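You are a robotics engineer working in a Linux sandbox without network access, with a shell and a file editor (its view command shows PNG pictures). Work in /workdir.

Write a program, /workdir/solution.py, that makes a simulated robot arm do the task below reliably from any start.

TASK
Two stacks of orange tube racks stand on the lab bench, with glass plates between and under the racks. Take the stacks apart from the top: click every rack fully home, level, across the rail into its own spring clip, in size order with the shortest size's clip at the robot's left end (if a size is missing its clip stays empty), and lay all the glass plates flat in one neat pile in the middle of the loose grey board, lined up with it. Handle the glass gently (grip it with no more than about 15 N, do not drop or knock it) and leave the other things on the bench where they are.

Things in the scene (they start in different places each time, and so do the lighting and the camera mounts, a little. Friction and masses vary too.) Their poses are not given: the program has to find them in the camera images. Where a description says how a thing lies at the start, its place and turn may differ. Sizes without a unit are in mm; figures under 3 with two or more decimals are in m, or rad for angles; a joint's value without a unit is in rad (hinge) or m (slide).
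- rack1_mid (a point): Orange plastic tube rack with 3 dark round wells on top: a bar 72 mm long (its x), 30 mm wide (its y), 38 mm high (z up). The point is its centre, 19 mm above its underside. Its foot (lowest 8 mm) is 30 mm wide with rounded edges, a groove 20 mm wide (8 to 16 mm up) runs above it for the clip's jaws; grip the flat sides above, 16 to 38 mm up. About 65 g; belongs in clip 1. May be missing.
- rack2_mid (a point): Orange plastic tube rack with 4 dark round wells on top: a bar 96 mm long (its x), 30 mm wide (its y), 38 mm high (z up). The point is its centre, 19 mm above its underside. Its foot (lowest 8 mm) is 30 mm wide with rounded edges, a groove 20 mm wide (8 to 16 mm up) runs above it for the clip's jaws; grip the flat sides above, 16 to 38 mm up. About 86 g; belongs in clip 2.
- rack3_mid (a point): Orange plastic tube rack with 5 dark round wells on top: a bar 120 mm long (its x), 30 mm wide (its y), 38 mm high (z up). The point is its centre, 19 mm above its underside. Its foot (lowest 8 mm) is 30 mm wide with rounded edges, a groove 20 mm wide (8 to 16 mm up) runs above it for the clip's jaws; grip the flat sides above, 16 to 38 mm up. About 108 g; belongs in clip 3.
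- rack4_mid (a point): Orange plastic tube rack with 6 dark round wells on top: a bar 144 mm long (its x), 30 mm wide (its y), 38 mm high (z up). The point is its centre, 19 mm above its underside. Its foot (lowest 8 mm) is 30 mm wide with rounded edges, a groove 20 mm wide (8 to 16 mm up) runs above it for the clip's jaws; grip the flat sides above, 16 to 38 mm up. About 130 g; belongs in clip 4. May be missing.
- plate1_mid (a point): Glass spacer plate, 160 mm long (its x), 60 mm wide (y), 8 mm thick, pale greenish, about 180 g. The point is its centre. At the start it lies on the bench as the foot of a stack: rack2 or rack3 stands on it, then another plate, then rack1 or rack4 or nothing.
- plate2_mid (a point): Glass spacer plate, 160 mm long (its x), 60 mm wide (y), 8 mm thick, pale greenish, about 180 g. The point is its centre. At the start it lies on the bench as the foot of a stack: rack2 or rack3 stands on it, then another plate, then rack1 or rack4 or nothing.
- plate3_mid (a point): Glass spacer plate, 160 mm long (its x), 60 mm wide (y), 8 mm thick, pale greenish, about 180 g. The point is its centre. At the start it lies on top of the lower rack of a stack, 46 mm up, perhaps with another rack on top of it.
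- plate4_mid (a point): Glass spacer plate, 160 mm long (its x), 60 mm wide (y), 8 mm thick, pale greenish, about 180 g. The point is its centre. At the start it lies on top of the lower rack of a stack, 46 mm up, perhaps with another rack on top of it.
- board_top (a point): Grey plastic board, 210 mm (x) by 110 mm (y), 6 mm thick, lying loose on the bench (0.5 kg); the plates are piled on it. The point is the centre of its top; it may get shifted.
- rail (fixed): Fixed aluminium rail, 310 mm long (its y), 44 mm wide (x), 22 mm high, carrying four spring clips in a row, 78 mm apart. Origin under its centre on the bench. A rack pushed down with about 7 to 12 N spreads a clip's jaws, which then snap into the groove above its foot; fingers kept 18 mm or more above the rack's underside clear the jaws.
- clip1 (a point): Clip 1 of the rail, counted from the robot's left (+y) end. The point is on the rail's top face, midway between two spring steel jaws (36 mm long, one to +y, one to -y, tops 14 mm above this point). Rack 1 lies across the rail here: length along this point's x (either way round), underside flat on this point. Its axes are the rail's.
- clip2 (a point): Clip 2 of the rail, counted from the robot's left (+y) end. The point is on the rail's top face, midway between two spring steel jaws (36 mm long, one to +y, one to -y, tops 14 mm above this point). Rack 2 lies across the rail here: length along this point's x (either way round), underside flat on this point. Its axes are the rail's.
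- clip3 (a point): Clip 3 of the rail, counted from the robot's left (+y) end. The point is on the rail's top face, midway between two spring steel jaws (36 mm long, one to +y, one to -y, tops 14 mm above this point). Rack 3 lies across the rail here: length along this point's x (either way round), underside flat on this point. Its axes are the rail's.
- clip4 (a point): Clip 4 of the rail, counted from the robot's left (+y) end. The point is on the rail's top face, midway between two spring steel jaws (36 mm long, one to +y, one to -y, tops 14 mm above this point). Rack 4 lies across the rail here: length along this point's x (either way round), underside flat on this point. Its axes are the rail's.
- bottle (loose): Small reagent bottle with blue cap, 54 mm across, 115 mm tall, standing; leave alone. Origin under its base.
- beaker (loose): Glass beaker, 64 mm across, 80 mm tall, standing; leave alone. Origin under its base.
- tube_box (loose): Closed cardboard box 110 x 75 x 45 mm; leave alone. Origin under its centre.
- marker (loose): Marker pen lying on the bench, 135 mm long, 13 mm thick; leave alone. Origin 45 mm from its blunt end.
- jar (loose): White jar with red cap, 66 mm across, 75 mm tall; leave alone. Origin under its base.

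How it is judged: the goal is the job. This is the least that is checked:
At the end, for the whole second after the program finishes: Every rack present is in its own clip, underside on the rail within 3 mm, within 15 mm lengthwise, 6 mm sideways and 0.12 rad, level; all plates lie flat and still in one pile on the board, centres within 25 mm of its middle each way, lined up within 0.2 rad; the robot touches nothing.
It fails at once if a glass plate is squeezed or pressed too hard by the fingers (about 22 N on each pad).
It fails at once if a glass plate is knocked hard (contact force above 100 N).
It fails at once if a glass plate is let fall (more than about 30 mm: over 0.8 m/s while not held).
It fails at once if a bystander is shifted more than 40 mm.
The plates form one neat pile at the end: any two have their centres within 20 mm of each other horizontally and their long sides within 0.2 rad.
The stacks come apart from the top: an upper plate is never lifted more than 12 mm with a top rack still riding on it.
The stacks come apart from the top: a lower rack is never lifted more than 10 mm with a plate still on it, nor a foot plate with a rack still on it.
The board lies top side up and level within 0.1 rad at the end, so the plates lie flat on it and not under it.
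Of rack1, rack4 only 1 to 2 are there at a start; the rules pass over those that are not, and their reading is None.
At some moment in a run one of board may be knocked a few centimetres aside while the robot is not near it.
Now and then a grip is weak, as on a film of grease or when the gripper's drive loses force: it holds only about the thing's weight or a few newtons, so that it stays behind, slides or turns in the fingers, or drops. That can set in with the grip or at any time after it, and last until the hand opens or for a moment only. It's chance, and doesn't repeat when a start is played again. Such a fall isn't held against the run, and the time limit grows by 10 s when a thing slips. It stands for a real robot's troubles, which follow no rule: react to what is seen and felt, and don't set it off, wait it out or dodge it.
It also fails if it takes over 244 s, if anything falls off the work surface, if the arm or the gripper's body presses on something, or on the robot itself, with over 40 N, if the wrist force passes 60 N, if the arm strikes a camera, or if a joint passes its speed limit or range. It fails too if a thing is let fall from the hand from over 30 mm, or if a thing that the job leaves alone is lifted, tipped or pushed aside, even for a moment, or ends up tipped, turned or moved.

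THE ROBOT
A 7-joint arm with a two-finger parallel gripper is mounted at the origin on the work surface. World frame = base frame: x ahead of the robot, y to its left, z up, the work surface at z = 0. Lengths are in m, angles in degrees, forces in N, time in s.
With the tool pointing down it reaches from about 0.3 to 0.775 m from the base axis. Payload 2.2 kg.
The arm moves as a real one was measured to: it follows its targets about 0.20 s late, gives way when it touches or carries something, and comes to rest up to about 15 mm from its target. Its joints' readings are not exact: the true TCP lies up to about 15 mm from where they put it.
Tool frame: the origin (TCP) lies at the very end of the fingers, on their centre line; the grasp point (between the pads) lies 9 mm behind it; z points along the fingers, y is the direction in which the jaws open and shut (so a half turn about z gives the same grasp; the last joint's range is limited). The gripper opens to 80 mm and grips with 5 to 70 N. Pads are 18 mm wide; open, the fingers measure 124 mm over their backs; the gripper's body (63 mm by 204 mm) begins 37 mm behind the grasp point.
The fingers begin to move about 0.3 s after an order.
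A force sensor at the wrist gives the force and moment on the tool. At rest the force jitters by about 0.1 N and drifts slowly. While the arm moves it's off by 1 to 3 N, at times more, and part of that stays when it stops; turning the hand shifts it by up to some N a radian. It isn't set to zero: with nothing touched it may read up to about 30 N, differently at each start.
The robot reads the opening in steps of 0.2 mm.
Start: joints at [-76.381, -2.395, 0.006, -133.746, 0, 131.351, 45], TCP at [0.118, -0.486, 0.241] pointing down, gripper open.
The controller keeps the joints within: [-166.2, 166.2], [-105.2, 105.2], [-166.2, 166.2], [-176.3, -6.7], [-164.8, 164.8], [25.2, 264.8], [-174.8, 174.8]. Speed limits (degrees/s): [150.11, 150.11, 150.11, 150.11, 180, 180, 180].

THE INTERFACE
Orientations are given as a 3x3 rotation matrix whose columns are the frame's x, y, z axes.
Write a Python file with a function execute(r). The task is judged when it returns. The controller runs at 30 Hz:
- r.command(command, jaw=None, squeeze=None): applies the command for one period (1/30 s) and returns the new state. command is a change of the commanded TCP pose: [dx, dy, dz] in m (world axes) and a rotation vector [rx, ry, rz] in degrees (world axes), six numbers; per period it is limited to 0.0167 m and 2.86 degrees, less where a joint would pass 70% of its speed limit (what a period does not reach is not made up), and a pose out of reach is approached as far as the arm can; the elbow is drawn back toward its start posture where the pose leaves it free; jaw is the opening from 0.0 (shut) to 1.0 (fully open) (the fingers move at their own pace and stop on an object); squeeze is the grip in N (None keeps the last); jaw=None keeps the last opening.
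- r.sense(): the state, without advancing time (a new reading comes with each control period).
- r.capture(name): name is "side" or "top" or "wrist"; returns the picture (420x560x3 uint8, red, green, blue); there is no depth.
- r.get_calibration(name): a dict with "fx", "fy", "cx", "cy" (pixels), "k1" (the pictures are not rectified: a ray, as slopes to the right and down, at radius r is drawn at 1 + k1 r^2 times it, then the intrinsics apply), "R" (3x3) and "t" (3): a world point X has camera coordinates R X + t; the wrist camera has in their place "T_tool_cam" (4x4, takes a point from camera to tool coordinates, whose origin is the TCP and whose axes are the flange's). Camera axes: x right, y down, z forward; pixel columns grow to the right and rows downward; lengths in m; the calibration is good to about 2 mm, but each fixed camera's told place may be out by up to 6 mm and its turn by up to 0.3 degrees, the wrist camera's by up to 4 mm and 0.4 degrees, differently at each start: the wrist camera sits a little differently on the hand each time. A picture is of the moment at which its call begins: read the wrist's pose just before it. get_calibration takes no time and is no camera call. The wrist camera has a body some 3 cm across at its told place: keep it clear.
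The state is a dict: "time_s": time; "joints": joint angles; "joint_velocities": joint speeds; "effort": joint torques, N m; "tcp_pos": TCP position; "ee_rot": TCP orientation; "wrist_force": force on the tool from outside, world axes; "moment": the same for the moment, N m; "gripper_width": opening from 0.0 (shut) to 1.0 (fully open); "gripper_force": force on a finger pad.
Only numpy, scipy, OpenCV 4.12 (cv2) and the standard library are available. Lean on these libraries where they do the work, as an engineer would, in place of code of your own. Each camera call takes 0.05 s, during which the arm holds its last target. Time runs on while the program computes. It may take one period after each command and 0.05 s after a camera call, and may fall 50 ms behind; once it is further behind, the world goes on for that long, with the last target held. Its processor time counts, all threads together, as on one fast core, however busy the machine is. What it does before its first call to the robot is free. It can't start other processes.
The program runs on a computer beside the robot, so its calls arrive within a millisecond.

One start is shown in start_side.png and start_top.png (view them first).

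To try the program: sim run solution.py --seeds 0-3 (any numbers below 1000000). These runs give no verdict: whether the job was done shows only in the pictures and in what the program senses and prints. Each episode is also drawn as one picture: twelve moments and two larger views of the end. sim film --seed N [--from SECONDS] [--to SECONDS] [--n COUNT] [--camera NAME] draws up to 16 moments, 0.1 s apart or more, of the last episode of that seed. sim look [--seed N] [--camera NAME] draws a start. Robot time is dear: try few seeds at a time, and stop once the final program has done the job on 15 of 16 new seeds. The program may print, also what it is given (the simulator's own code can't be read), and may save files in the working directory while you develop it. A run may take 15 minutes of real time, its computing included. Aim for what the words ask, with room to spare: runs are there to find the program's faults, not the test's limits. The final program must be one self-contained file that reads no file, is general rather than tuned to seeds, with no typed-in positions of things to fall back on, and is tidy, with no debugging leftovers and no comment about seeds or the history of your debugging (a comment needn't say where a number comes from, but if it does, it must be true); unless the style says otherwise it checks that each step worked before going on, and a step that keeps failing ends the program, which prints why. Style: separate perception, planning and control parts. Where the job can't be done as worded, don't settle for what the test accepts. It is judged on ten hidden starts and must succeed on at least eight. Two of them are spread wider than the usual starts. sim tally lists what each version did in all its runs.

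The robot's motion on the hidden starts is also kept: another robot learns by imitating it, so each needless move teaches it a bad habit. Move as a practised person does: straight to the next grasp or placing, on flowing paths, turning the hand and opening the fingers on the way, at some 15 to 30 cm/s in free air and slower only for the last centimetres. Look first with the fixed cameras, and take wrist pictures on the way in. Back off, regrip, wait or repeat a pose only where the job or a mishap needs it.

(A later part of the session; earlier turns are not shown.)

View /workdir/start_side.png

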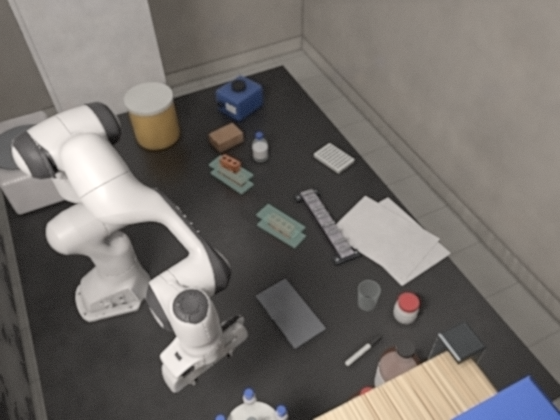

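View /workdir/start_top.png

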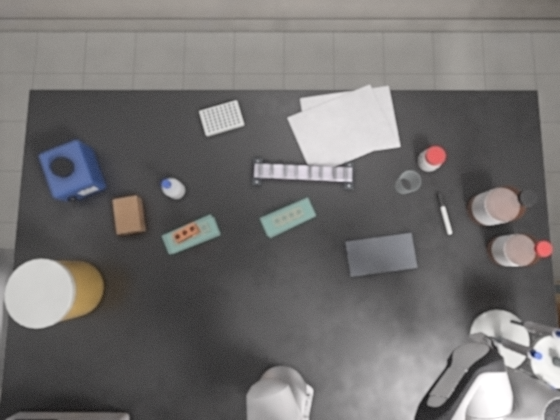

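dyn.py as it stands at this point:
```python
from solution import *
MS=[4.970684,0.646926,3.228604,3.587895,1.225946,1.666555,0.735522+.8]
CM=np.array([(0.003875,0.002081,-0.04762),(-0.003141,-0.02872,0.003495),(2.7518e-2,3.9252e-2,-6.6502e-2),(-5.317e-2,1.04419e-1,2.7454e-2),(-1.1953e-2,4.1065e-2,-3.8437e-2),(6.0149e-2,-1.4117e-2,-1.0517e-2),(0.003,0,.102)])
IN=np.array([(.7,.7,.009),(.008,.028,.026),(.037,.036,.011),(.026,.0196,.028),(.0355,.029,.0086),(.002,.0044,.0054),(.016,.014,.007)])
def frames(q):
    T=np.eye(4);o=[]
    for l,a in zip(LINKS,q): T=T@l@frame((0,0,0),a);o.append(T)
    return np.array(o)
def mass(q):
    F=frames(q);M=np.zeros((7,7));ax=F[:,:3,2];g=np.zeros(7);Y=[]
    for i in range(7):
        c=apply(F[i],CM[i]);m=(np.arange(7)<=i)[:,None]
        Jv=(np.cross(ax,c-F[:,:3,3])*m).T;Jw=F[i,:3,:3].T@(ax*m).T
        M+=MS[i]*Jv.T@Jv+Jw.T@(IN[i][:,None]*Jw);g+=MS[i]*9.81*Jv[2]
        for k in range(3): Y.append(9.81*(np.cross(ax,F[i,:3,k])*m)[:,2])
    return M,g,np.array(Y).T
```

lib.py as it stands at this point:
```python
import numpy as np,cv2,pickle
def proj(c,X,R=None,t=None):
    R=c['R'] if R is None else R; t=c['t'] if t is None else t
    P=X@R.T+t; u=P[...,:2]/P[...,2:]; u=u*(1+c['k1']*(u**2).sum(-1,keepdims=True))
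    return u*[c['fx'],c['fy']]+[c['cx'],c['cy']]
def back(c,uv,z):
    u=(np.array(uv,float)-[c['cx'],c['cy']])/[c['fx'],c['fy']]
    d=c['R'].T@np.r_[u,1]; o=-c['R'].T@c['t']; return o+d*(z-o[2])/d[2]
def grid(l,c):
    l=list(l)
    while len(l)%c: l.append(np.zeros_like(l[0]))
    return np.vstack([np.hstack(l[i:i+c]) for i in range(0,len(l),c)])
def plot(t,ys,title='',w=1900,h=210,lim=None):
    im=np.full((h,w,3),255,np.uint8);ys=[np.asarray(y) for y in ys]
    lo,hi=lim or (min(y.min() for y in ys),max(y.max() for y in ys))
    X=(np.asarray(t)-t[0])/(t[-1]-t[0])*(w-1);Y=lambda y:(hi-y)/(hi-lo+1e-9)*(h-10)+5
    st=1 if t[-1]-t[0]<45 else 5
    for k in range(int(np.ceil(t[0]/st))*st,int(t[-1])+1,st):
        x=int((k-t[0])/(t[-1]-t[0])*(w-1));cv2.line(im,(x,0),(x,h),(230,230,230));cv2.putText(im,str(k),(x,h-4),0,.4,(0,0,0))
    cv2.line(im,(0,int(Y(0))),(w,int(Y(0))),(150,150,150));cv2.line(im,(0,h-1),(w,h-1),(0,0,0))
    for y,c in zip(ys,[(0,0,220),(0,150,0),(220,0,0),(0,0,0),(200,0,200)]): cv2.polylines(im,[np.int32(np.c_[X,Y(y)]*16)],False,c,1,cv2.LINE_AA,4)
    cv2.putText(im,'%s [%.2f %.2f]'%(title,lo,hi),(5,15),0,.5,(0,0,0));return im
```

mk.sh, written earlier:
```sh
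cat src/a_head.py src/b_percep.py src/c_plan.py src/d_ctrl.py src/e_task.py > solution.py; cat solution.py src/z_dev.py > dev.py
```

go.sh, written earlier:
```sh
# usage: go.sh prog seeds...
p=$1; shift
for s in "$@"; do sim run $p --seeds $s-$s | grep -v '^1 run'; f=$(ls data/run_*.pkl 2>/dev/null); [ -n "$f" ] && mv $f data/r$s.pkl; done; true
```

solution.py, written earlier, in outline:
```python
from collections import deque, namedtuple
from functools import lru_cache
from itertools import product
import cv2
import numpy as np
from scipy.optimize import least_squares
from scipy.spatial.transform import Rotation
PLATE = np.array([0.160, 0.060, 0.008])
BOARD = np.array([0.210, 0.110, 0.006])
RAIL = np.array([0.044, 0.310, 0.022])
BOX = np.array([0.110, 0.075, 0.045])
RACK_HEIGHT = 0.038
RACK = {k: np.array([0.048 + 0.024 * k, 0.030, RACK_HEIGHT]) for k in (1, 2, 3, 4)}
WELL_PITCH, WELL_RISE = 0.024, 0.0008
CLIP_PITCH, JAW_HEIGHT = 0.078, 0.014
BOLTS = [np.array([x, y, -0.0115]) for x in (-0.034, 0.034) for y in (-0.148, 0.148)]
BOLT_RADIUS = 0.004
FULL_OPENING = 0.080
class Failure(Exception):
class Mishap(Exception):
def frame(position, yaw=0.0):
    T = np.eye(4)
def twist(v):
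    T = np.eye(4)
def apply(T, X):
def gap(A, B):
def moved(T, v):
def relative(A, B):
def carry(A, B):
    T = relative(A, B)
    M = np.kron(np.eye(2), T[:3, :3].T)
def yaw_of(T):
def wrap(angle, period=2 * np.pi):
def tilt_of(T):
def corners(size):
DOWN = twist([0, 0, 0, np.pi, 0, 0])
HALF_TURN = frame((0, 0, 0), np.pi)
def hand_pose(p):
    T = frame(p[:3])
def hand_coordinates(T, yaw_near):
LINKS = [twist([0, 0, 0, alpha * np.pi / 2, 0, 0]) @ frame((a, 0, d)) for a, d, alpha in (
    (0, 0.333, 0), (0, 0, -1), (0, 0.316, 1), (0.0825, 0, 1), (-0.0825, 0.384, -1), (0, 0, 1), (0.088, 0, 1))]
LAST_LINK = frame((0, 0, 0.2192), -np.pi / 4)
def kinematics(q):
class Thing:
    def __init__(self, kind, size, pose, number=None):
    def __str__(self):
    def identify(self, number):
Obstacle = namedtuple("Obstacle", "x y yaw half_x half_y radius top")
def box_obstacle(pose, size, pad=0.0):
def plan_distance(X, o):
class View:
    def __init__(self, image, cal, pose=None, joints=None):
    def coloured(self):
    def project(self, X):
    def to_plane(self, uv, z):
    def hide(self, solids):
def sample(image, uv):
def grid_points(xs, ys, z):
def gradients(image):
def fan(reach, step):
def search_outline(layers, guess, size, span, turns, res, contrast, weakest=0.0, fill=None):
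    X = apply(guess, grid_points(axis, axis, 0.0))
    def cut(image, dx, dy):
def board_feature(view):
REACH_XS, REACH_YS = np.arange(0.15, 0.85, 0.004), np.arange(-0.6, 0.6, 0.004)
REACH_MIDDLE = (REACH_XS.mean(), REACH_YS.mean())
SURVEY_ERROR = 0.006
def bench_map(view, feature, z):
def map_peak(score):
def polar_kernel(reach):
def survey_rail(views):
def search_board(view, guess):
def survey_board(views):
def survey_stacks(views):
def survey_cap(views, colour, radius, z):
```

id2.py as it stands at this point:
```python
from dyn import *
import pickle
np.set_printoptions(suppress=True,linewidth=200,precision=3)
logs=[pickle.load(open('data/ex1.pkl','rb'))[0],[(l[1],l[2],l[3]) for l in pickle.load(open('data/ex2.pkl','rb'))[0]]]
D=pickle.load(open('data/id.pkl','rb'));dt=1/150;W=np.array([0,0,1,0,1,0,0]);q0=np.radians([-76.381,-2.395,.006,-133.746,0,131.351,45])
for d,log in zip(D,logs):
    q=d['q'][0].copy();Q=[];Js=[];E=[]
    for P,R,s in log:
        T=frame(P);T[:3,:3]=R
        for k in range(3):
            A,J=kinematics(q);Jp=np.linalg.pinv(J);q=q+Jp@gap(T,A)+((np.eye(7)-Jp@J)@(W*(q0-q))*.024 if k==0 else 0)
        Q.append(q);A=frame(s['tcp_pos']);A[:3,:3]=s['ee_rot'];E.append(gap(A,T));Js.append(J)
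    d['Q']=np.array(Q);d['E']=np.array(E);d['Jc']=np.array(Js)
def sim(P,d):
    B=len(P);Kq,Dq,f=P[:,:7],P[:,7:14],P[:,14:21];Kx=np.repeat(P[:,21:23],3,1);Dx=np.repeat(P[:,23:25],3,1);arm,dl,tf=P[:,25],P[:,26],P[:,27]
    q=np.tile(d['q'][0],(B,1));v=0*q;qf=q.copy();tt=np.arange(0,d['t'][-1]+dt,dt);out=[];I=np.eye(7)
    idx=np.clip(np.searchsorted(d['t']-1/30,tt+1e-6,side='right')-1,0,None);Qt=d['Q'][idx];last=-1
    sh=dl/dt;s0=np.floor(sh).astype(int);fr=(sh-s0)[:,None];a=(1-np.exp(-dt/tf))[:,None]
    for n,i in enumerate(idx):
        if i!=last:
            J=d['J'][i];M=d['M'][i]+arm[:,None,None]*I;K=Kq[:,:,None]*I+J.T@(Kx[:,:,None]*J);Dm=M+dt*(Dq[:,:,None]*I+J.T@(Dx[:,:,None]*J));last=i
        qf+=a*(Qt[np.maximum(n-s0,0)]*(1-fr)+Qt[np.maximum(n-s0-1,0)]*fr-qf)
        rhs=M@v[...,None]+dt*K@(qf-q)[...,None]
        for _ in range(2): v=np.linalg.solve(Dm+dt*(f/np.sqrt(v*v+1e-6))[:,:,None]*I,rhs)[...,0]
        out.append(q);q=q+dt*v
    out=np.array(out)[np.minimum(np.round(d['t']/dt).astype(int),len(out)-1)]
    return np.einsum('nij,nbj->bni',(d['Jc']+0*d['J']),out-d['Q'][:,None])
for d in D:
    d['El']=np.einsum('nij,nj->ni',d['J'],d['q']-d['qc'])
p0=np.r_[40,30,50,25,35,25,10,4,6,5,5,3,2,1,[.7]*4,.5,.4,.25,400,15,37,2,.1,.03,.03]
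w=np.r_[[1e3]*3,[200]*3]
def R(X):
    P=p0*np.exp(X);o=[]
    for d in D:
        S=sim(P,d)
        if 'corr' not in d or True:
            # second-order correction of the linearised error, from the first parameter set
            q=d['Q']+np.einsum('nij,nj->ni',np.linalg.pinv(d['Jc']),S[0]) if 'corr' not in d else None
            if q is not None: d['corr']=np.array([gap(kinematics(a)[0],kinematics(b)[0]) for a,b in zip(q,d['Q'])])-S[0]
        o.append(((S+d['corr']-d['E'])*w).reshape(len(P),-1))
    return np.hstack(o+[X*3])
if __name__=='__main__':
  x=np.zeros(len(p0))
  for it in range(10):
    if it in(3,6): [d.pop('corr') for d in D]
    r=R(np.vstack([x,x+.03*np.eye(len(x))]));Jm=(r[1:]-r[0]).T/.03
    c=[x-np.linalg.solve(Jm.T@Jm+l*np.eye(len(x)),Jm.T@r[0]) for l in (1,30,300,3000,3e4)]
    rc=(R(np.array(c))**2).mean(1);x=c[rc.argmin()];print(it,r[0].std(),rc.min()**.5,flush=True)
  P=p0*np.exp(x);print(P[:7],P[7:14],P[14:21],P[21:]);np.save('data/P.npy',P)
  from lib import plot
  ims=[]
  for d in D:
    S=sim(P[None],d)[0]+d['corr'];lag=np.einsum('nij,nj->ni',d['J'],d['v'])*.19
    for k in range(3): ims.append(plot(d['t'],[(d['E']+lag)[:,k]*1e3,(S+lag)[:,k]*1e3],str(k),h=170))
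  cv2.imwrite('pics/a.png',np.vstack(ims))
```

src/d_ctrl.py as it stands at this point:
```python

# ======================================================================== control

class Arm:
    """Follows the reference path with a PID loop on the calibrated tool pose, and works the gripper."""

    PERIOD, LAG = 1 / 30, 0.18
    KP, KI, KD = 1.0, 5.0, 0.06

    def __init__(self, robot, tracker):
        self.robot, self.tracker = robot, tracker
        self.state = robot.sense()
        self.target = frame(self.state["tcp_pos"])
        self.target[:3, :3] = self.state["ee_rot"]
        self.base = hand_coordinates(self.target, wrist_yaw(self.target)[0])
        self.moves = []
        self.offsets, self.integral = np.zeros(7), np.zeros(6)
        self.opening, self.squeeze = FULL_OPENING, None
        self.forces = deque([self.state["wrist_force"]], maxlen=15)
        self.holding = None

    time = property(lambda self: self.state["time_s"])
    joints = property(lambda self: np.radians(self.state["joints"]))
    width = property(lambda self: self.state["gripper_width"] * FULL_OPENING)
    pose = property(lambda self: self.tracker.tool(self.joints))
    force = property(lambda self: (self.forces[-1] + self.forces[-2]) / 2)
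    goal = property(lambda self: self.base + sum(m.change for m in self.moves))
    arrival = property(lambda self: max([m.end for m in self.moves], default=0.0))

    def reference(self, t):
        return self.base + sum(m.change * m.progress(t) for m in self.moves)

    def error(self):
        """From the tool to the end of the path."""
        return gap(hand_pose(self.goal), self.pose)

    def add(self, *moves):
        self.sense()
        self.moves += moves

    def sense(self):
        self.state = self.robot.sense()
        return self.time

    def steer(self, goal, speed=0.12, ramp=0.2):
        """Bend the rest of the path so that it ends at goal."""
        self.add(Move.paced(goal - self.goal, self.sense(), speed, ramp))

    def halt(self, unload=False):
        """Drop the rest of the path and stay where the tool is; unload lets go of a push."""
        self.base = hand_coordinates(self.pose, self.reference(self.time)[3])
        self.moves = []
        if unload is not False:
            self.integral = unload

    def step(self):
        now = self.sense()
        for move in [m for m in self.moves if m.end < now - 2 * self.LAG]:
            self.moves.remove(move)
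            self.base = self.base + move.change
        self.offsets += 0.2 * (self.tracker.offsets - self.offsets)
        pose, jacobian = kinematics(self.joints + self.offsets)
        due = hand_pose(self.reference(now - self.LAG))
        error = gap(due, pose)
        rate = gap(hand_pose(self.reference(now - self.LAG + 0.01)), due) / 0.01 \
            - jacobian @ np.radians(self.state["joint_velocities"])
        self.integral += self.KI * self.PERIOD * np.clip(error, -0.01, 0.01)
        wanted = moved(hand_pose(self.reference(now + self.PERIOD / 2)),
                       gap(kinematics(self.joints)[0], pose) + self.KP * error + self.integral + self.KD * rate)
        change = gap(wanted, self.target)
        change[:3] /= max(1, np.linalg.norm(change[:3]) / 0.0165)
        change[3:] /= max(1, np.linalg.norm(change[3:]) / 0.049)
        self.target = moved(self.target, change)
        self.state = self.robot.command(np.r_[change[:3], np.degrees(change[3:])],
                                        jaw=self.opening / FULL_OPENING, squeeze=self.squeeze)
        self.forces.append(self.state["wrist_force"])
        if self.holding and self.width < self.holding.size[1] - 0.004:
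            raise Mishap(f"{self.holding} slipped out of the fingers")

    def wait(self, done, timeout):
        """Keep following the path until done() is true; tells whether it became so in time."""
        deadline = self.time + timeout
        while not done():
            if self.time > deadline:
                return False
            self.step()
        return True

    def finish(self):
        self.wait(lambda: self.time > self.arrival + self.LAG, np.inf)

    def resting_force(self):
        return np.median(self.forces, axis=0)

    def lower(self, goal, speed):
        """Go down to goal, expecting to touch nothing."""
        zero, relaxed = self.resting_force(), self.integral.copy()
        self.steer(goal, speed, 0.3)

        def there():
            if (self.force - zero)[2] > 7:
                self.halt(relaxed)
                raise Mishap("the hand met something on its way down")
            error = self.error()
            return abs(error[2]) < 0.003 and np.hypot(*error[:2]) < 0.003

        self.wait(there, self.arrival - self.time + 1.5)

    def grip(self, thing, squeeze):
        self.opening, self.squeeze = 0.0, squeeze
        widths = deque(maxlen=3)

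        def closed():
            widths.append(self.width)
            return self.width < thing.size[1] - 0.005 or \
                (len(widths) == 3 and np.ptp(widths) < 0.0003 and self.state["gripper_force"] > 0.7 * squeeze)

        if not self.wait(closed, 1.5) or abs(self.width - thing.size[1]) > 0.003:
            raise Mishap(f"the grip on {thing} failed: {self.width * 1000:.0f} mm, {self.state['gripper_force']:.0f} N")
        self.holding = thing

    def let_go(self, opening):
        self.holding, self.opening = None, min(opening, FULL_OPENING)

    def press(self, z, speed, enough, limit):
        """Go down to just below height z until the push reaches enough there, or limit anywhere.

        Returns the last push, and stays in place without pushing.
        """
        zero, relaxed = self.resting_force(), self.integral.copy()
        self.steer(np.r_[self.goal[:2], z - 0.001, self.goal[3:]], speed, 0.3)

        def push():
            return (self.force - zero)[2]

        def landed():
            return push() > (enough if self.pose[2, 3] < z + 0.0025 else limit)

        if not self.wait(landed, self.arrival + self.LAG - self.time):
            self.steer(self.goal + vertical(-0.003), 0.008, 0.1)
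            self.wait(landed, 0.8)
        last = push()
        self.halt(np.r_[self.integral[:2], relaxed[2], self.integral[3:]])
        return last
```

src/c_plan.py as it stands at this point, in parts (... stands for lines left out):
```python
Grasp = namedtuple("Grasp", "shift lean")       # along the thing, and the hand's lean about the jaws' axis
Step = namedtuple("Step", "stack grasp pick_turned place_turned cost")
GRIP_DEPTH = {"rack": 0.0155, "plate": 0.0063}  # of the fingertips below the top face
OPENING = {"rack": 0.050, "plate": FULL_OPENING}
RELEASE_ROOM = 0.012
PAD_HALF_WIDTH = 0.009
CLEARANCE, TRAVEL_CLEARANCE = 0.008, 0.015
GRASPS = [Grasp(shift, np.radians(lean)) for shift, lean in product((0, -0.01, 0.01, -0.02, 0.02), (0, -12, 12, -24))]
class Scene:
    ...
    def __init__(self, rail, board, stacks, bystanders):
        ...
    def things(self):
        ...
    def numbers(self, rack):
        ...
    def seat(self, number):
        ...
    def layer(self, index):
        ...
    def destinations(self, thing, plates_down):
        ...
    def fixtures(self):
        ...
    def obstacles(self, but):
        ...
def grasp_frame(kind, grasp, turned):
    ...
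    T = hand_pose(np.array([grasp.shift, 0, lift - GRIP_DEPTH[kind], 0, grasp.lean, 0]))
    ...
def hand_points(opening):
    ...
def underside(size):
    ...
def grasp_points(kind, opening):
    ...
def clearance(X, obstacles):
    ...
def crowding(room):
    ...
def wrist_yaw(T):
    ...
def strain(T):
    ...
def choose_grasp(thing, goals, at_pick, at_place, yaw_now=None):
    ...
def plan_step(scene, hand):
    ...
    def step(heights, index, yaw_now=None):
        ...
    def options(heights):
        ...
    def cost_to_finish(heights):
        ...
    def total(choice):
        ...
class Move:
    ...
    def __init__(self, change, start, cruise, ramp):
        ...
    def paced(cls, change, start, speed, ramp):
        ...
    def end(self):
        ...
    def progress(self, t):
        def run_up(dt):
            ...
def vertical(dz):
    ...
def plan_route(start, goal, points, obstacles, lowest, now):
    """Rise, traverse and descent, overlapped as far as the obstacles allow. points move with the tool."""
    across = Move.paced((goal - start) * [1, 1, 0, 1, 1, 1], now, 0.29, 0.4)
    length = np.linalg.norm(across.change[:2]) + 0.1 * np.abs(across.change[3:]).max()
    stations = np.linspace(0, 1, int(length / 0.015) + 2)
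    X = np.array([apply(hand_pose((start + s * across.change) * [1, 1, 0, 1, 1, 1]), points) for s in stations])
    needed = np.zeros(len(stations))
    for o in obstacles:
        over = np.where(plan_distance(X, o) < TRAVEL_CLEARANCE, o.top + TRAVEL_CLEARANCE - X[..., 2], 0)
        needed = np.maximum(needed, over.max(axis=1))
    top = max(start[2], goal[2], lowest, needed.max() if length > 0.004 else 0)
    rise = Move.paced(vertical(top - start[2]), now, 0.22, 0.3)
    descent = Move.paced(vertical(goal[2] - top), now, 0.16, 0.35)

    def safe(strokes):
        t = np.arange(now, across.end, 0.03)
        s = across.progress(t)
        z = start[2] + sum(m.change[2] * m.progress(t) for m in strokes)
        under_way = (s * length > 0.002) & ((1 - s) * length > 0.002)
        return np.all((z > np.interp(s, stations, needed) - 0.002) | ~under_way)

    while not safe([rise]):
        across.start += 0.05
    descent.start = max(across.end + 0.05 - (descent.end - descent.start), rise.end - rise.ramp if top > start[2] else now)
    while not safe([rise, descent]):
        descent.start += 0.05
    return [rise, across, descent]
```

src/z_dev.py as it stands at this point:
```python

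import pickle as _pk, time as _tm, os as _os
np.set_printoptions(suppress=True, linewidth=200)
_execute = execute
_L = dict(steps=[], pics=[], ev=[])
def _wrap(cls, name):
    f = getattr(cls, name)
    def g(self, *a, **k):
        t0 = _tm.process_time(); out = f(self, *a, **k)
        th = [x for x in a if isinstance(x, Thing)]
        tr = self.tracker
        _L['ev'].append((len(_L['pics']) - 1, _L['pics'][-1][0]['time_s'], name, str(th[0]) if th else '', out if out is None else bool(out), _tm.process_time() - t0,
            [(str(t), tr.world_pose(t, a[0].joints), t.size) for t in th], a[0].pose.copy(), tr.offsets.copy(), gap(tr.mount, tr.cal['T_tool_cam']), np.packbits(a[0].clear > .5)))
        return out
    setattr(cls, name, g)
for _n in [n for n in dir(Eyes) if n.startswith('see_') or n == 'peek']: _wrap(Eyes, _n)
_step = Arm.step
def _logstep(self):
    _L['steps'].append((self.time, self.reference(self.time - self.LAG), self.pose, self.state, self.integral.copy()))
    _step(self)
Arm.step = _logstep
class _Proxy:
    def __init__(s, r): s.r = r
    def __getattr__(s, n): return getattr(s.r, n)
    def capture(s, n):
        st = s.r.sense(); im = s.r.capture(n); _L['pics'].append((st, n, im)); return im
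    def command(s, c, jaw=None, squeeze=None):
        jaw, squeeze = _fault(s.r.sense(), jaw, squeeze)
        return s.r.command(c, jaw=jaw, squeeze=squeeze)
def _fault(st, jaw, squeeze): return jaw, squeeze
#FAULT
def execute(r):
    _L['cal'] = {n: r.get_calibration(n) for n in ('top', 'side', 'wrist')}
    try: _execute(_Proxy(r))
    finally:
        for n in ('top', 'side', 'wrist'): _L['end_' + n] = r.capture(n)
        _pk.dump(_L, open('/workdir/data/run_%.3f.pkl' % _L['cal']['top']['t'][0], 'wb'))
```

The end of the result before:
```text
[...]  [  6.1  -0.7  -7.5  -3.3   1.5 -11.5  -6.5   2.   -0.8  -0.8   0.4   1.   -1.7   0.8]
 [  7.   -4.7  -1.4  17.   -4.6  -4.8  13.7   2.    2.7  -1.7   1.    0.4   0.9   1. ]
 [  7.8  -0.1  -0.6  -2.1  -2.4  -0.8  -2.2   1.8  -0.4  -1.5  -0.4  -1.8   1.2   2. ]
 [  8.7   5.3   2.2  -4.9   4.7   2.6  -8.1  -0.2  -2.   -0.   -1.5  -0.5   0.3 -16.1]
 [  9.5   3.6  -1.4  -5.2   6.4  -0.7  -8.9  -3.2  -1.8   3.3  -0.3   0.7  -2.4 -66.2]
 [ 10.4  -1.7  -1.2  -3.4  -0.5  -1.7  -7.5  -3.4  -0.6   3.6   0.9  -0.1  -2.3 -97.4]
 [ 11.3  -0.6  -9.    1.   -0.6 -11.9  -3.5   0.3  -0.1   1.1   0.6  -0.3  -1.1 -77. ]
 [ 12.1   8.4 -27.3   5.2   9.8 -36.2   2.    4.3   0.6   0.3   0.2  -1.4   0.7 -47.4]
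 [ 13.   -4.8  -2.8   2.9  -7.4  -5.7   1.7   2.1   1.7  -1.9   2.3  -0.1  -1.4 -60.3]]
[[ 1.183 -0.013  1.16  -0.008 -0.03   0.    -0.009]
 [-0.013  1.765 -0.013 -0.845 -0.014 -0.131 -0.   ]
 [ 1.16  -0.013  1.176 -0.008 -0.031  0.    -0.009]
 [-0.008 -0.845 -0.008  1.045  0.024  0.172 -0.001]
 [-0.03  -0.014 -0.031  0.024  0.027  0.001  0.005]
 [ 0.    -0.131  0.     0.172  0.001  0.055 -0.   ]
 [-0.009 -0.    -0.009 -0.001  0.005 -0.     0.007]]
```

```bash
cd /workdir; python3 - <<'E'
s=open('id2.py').read()
s=s.replace("for d,log in zip(D,logs):","logs[1]=logs[1][:235];D[1]={k:v[:235] for k,v in D[1].items()}\nfor d,log in zip(D,logs):")
s=s.replace("x=c[rc.argmin()]","x=c[np.nanargmin(rc)]")
open('id2.py','w').write(s)
E
time OMP_NUM_THREADS=1 python3 id2.py 2>&1 | grep -v Warn
```

View /workdir/pics/a.png

```text
0 2.673326238893902 1.3877423156736504
1 1.37160529169269 1.2548571084427314
2 1.2187764435787904 1.2276390695561372
3 1.1599108363740167 1.1719409237520892
4 1.1440567324563025 1.150812326903552
5 1.11449985129362 1.1483636191778137
6 1.1082961333509518 1.1468300428165377
7 1.1071277109738389 1.1466761012522466
8 1.106270509493419 1.146635621782433
9 1.105910697668234 1.1466105751636297
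[ 79.469  47.565 278.997  19.344  64.708  36.417   6.985] [12.822 10.481 49.855  5.544  6.035  3.881  0.98 ] [0.953 0.843 1.615 0.854 1.529 0.937 0.261] [224.711   8.574  10.957   1.284   0.071   0.039   0.031]

real	0m7.375s
user	0m7.299s
sys	0m0.068s
```

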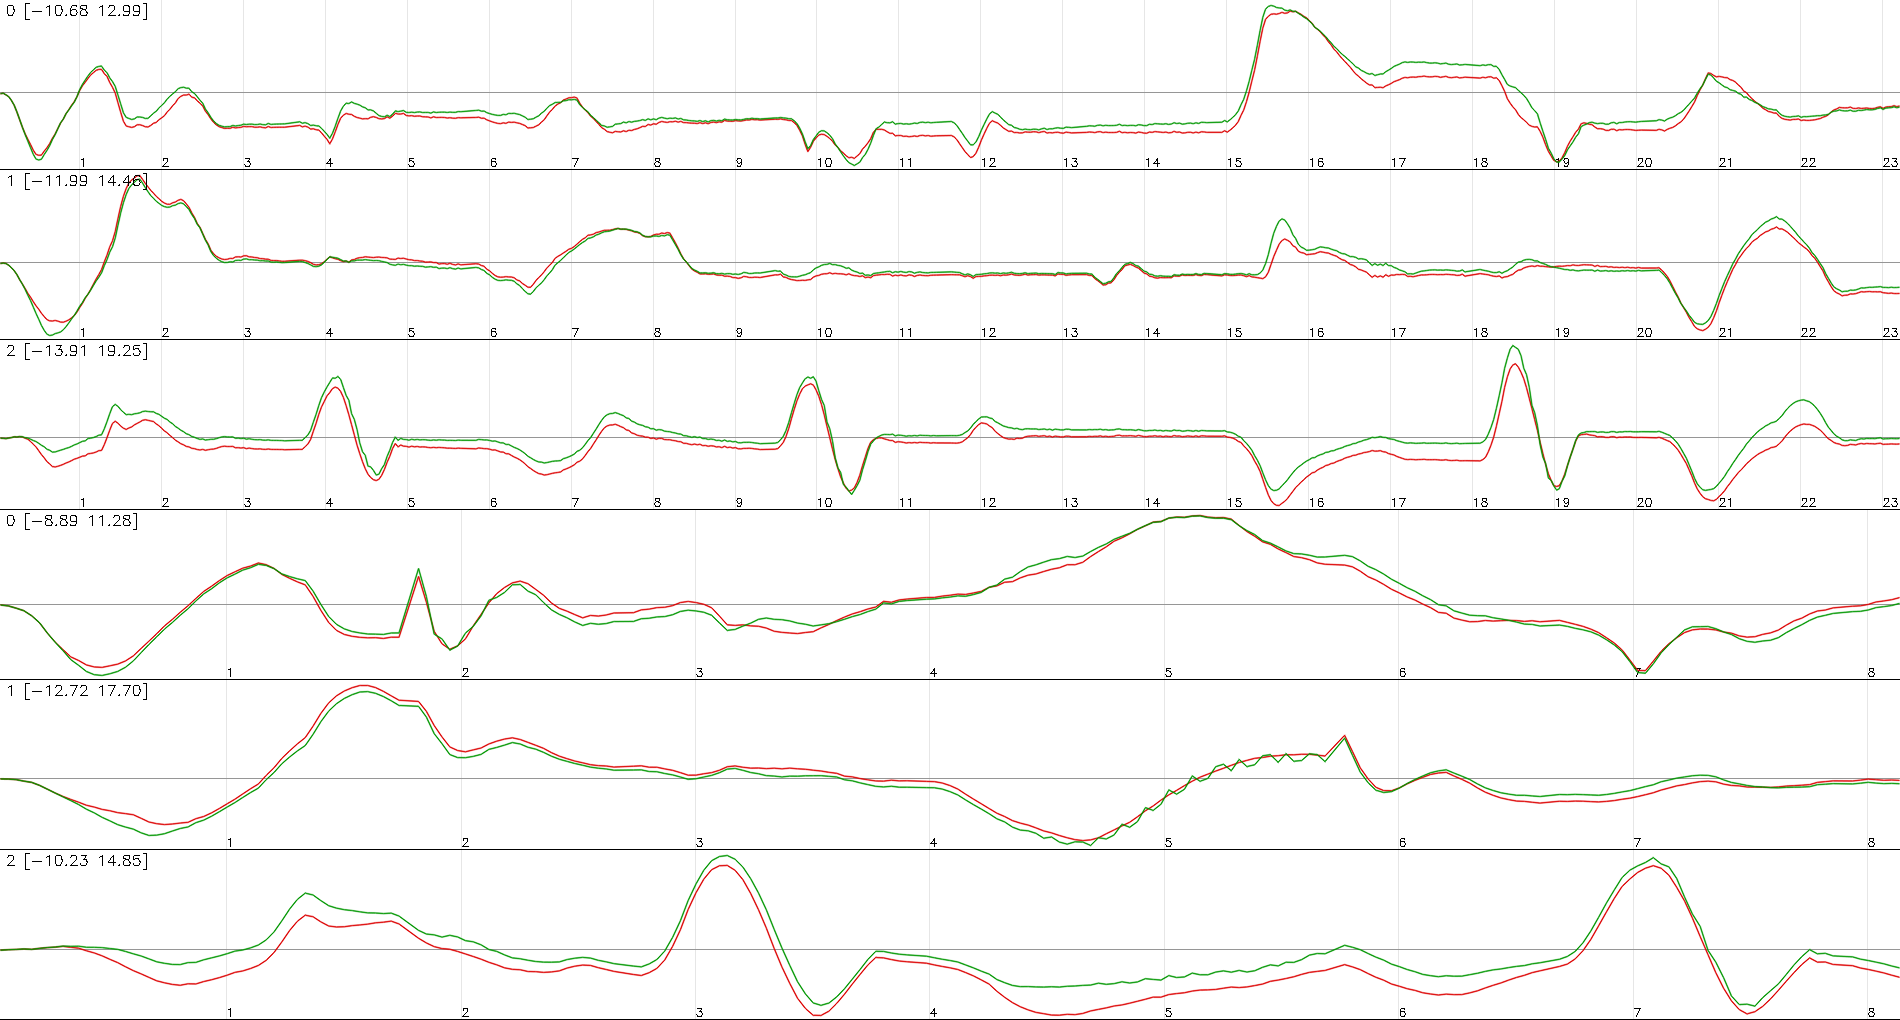

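```bash
cd /workdir; python3 - <<'E'
p='src/d_ctrl.py';s=open(p).read()
s=s.replace('''    PERIOD, LAG = 1 / 30, 0.18
    KP, KI, KD = 1.0, 5.0, 0.06
''','''    PERIOD, LAG = 1 / 30, 0.075
    KP, KI, KD = np.repeat([2.0, 1.0], 3), np.repeat([8.0, 6.0], 3), np.repeat([0.25, 0.05], 3)
    # The arm's own servo as spring, damper and mass: a part in each joint and a part at the tool.
    SPRING = ([80, 48, 280, 19, 65, 36, 7], np.repeat([225, 8.6], 3))
    DAMPER = ([12.8, 10.5, 50, 5.5, 6, 3.9, 1], np.repeat([11, 1.3], 3))
    MASS = ([0.2, 0.45, 0.2, 0.25, 0.07, 0.07, 0.07], np.repeat([3.5, 0], 3))
    FRICTION, CREEP, PULL = np.array([0.95, 0.85, 1.6, 0.85, 1.5, 0.95, 0.26]), 0.02, 2.0
''')
a=s.index("        due = hand_pose(");b=s.index("        change = gap(wanted")
s=s[:a]+'''        rates = np.radians(self.state["joint_velocities"])
        due, due_speed, _ = self.path_at(now - self.LAG)
        ahead, speed, acceleration = self.path_at(now)
        error = gap(due, pose)
        self.integral += self.KI * self.PERIOD * np.clip(error, -0.01, 0.01)
        feedback = self.KP * error + self.integral + self.KD * (due_speed - jacobian @ rates)
        wanted = moved(ahead, gap(kinematics(self.joints)[0], pose) + feedback
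                       + self.lead(jacobian, rates, speed, acceleration, error))
'''+s[b:]
s=s.replace('''    def step(self):
''','''    def path_at(self, t, dt=0.03):
        """Pose, speed and acceleration of the reference."""
        before, pose, after = (hand_pose(self.reference(t + k * dt)) for k in (-1, 0, 1))
        coming, going = gap(pose, before) / dt, gap(after, pose) / dt
        return pose, (coming + going) / 2, (going - coming) / dt

    def lead(self, J, rates, speed, acceleration, error):
        """How far the target must lead the tool for the arm's servo to produce a motion."""
        spring, damper, mass = (np.diag(joint) + J.T @ (tool[:, None] * J)
                                for joint, tool in (self.SPRING, self.DAMPER, self.MASS))
        inverse = np.linalg.pinv(J)
        wanted = rates + inverse @ (speed - J @ rates)
        torque = damper @ wanted + mass @ inverse @ acceleration \\
            + self.FRICTION * np.tanh((wanted + self.PULL * inverse @ error) / self.CREEP)
        give = np.linalg.solve(spring, torque)
        return J @ give

    def step(self):
''')
open(p,'w').write(s)
E
sh mk.sh
cat > fake.py <<'E'
from dyn import *
import solution as S
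P0=np.load('data/P.npy');W=np.array([0,0,1,0,1,0,0]);Q0=np.radians([-76.381,-2.395,.006,-133.746,0,131.351,45])
class Fake:
    def __init__(s,P):
        s.P=P;s.q=Q0.copy();s.v=np.zeros(7);s.qc=Q0.copy();s.qf=Q0.copy();s.T=kinematics(Q0)[0];s.t=0;s.h=[Q0]*20;s.load=1.;s.rng=np.random.default_rng(0);s.rec=[]
    def sense(s):
        T=kinematics(s.q)[0]
        return dict(time_s=s.t,joints=np.degrees(s.q),joint_velocities=np.degrees(s.v)+s.nz,tcp_pos=T[:3,3],ee_rot=T[:3,:3],wrist_force=np.zeros(3),gripper_width=1.)
    nz=0
    def run(s,n):
        P=s.P;dt=1/120;J=kinematics(s.q)[1];M=mass(s.q)[0]+P[25]*np.eye(7)
        K=np.diag(P[:7])+J.T@(np.repeat(P[21:23],3)[:,None]*J);D=M+dt*(np.diag(P[7:14])+J.T@(np.repeat(P[23:25],3)[:,None]*J))
        for _ in range(n):
            s.h=s.h[1:]+[s.qc];s.qf=s.qf+(1-np.exp(-dt/P[27]))*(s.h[-1-int(round(P[26]/dt))]-s.qf)
            rhs=M@s.v+dt*(K@(s.qf-s.q)-J[2]*s.load)
            for _ in range(3): s.v=np.linalg.solve(D+np.diag(dt*P[14:21]/np.sqrt(s.v**2+1e-7)),rhs)
            s.q=s.q+dt*s.v;s.t+=dt
        s.nz=s.rng.normal(0,.04,7)
    def command(s,c,jaw=None,squeeze=None):
        s.T=moved(s.T,np.r_[c[:3],np.radians(c[3:])]);q=s.qc;s.rec.append(c)
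        for k in range(2):
            A,J=kinematics(q);Jp=np.linalg.pinv(J);q=q+Jp@gap(s.T,A)+((np.eye(7)-Jp@J)@(W*(Q0-q))*.024 if k==0 else 0)
        s.qc=q;s.run(4);return s.sense()
def trial(P,ramp=.5):
    r=Fake(P);tr=Tracker(dict(T_tool_cam=np.eye(4)));a=Arm(r,tr);E=[]
    def run(T,w,pics=()):
        t0=a.time;pics=list(pics)
        while a.time<T:
            a.step();E.append(np.r_[a.time,w,gap(a.pose,hand_pose(a.reference(a.time-a.LAG)))])
            if pics and a.time>T+pics[0]: pics.pop(0);r.run(6)
    for i,g in enumerate([(.47,-.28,.075,.1),(.65,-.14,.045,0),(.48,.02,.048,.5),(.42,.25,.008,1.57),(.66,.2,.03,.9),(.64,.0,.045,0)]):
        g=np.r_[g,0,0];h=g+vertical(.03);r.load=1+1.5*(i%2)
        a.add(*plan_route(a.goal,h,np.zeros((1,3)),[],g[2]+.08,a.time));run(a.arrival-.25,.25,(-.7,-.3))
        a.steer(g+[.002,-.002,0,.01,0,0],.05,.35);run(a.arrival-.3,.7);run(a.arrival+.5,1)
    return np.array(E),np.array(r.rec)
def cost(E,C): return np.sqrt(((E[:,2:]*E[:,1:2]*np.r_[[1e3]*3,[150]*3])**2).sum(1).mean())+.12*np.sqrt(((np.diff(C[:,:3],axis=0)*1e3)**2).sum(1).mean())
if __name__=='__main__':
    from lib import plot
    E,C=trial(P0);print(cost(E,C))
    cv2.imwrite('pics/a.png',np.vstack([plot(E[:,0],list(E[:,2:5].T*1e3)+[E[:,1]*5],lim=(-8,8),h=300),plot(E[:,0],np.degrees(E[:,5:]).T),plot(E[:,0],C[:,:3].T*1e3)]))
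E
python3 - <<'E'
p='/workdir/src/c_plan.py';s=open(p).read()
s=s.replace("now, 0.29, 0.4)","now, 0.27, 0.55)").replace("now, 0.22, 0.3)","now, 0.20, 0.4)").replace("now, 0.16, 0.35)","now, 0.14, 0.45)")
open(p,'w').write(s)
E
sh mk.sh
cat > tune.py <<'E'
from fake import *
from multiprocessing import Pool
x0=np.log([2,1,8,6,.25,.05,.02,2,.075,1,1,1])
F0,M0,D0=Arm.FRICTION,Arm.MASS,Arm.DAMPER
rng=np.random.default_rng(1);Ps=[P0.copy() for _ in range(2)]
Ps[1][:25]*=np.exp(rng.normal(0,.15,25));Ps[1][26]+=.015;Ps[1][14:21]*=.8
def f(x):
    p=np.exp(x);Arm.KP,Arm.KI,Arm.KD=np.repeat(p[:2],3),np.repeat(p[2:4],3),np.repeat(p[4:6],3);Arm.CREEP,Arm.PULL,Arm.LAG=p[6:9]
    Arm.FRICTION=F0*p[9];Arm.MASS=[np.array(m)*p[10] for m in M0];Arm.DAMPER=[np.array(m)*p[11] for m in D0]
    try: return np.mean([cost(*trial(P)) for P in Ps])
    except Exception: return 99
if __name__=='__main__':
  sd=np.array([.4]*8+[.12,.2,.15,.08]);x=x0
  with Pool(4) as pool:
    for it in range(10):
        X=x+sd*rng.normal(size=(24,len(x)));X[0]=x;c=np.array(pool.map(f,X));o=np.argsort(c)[:6];x=X[o].mean(0);sd*=.92
        print(it,c[0].round(2),c.min().round(2),np.exp(x).round(3),flush=True)
E
export OMP_NUM_THREADS=1; time python3 fake.py; time python3 tune.py
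```

View /workdir/pics/a.png

```text
8.36453257066184
0 12.8 1.92 [1.142 0.869 7.937 7.432 0.172 0.05  0.018 1.528 0.082 0.9   1.004 0.991]
1 1.89 1.67 [1.055 0.781 7.71  6.952 0.135 0.054 0.019 1.356 0.091 0.981 0.984 1.009]
2 1.57 1.57 [0.816 0.855 7.56  5.367 0.141 0.051 0.019 1.484 0.093 0.877 1.073 1.   ]
3 1.48 1.45 [0.796 0.847 6.165 5.985 0.145 0.058 0.021 1.569 0.099 0.832 1.115 1.004]
4 1.38 1.38 [0.779 0.922 5.27  5.352 0.149 0.065 0.024 1.395 0.097 0.774 1.085 1.008]
5 1.37 1.3 [0.873 0.803 4.826 7.17  0.123 0.057 0.022 1.314 0.096 0.729 1.127 1.025]
6 1.35 1.35 [0.797 0.831 4.516 7.149 0.118 0.063 0.02  1.455 0.092 0.773 1.125 1.037]
7 1.34 1.28 [0.855 0.859 4.29  6.881 0.126 0.072 0.019 1.472 0.093 0.839 1.171 1.025]
8 1.29 1.29 [0.942 0.929 4.236 6.195 0.119 0.074 0.019 1.524 0.091 0.821 1.188 1.025]
9 1.28 1.26 [0.954 0.979 3.629 6.693 0.115 0.075 0.019 1.509 0.089 0.822 1.173 1.057]

real	0m1.852s
user	0m1.742s
sys	0m0.084s

real	2m40.451s
user	10m27.305s
sys	0m0.152s
```

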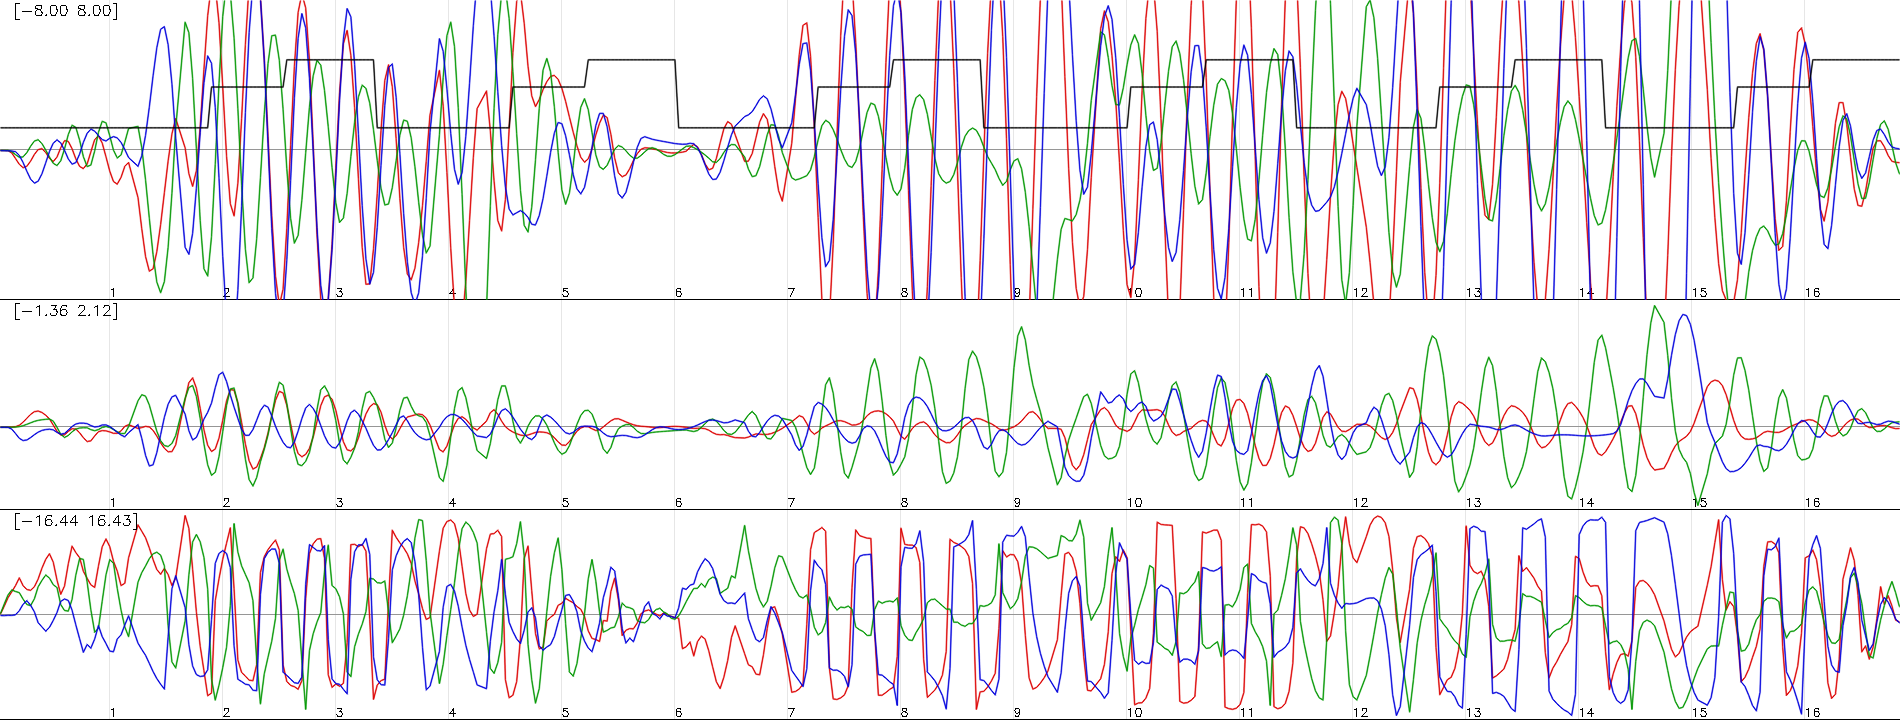

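```bash
cd /workdir; python3 - <<'E'
p='src/d_ctrl.py';s=open(p).read()
s=s.replace("1 / 30, 0.075","1 / 30, 0.09").replace("np.repeat([2.0, 1.0], 3), np.repeat([8.0, 6.0], 3), np.repeat([0.25, 0.05], 3)","np.repeat([0.9, 0.9], 3), np.repeat([4.0, 6.0], 3), np.repeat([0.115, 0.065], 3)")
s=s.replace("([0.2, 0.45, 0.2, 0.25, 0.07, 0.07, 0.07], np.repeat([3.5, 0], 3))","([0.23, 0.52, 0.23, 0.29, 0.08, 0.08, 0.08], np.repeat([4.1, 0], 3))")
s=s.replace("np.array([0.95, 0.85, 1.6, 0.85, 1.5, 0.95, 0.26]), 0.02, 2.0","np.array([0.78, 0.7, 1.3, 0.7, 1.25, 0.78, 0.21]), 0.02, 1.5")
open(p,'w').write(s)
p='src/z_dev.py';s=open(p).read()
s=s.replace("t0 = _tm.process_time(); out = f(self, *a, **k)","""snap = _pk.dumps((_plain(self.tracker), [_plain(x) for x in a[1:]], self.tracker.slots.get(a[1]) if isinstance(a[1], Thing) else None, a[0].joints, a[0].pose))
        t0 = _tm.process_time(); out = f(self, *a, **k)""").replace("np.packbits(a[0].clear > .5)))","np.packbits(a[0].clear > .5), snap))")
s=s.replace("def _wrap(","def _plain(x): return {k: v for k, v in vars(x).items() if k != 'slots'} if isinstance(x, (Thing, Tracker)) else x\ndef _wrap(")
s=s.replace("self.integral.copy()))","self.integral.copy(), self.target.copy()))")
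open(p,'w').write(s)
E
cat > rp.py <<'E'
import pickle,sys
from solution import *
np.set_printoptions(suppress=True,linewidth=200,precision=2)
def load(L,e):
    tr0,args,slot,q,pose=pickle.loads(e[11]);tr=Tracker(tr0['cal']);ey=Eyes(tr);vars(tr).update(tr0)
    if isinstance(args[0],dict):
        t=Thing(None,None,None);vars(t).update(args[0]);args[0]=t
        if slot: tr.slots[t]=slot
    v=View(L['pics'][e[0]][2],tr.cal,pose,q);v.clear=np.unpackbits(e[10]).reshape(420,560).astype(np.float32)
    return ey,v,args
def run(seed): return pickle.load(open(f'data/r{seed}.pkl','rb'))
E
sh mk.sh; python3 fake.py; sh go.sh dev.py 3; python3 an.py 3 pf 0 30; python3 - <<'E'
from rp import *
L=run(3)
of,oa=Tracker.fit,Tracker.accept
def fit(s,v,t,m,st,**k):
    f=of(s,v,t,m,st,**k);e=mark_errors(v,f.pose,m);S=s.predict(t,v.joints)[2];print('   fit',len(e),'med',np.median(abs(e)).round(2),'max',abs(e).max().round(2),'in',(abs(e)<1.2).sum(),f.delta*1e3,'chi',(f.delta@np.linalg.solve(S,f.delta)).round(1));return f
Tracker.fit=fit
for e in L['ev']:
    if e[4] is False and e[1]<32:
        ey,v,a=load(L,e);print(e[0],e[2:4]);getattr(ey,e[2])(v,*a)
        if 'rack' in e[2]: print('   ',find_wells(v,ey.tracker.world_pose(a[0],v.joints)[2,3])[1]*1e3)
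E
```

View /workdir/pics/p.png

```text
1.2238525727397733
seed 3: ran (6.17 s, 0.3 s of it while the program computed)
  peaks (forces smoothed over 0.04 s; joint_speed as a share of its limit): {'wrist_N': 1.85, 'joint_speed': 0.22}
  printed:
    Stopped: rack 4 slipped out of the fingers
seed 3 drawn, picture: /workdir/pics/film_53_3.png
0 pictures
```

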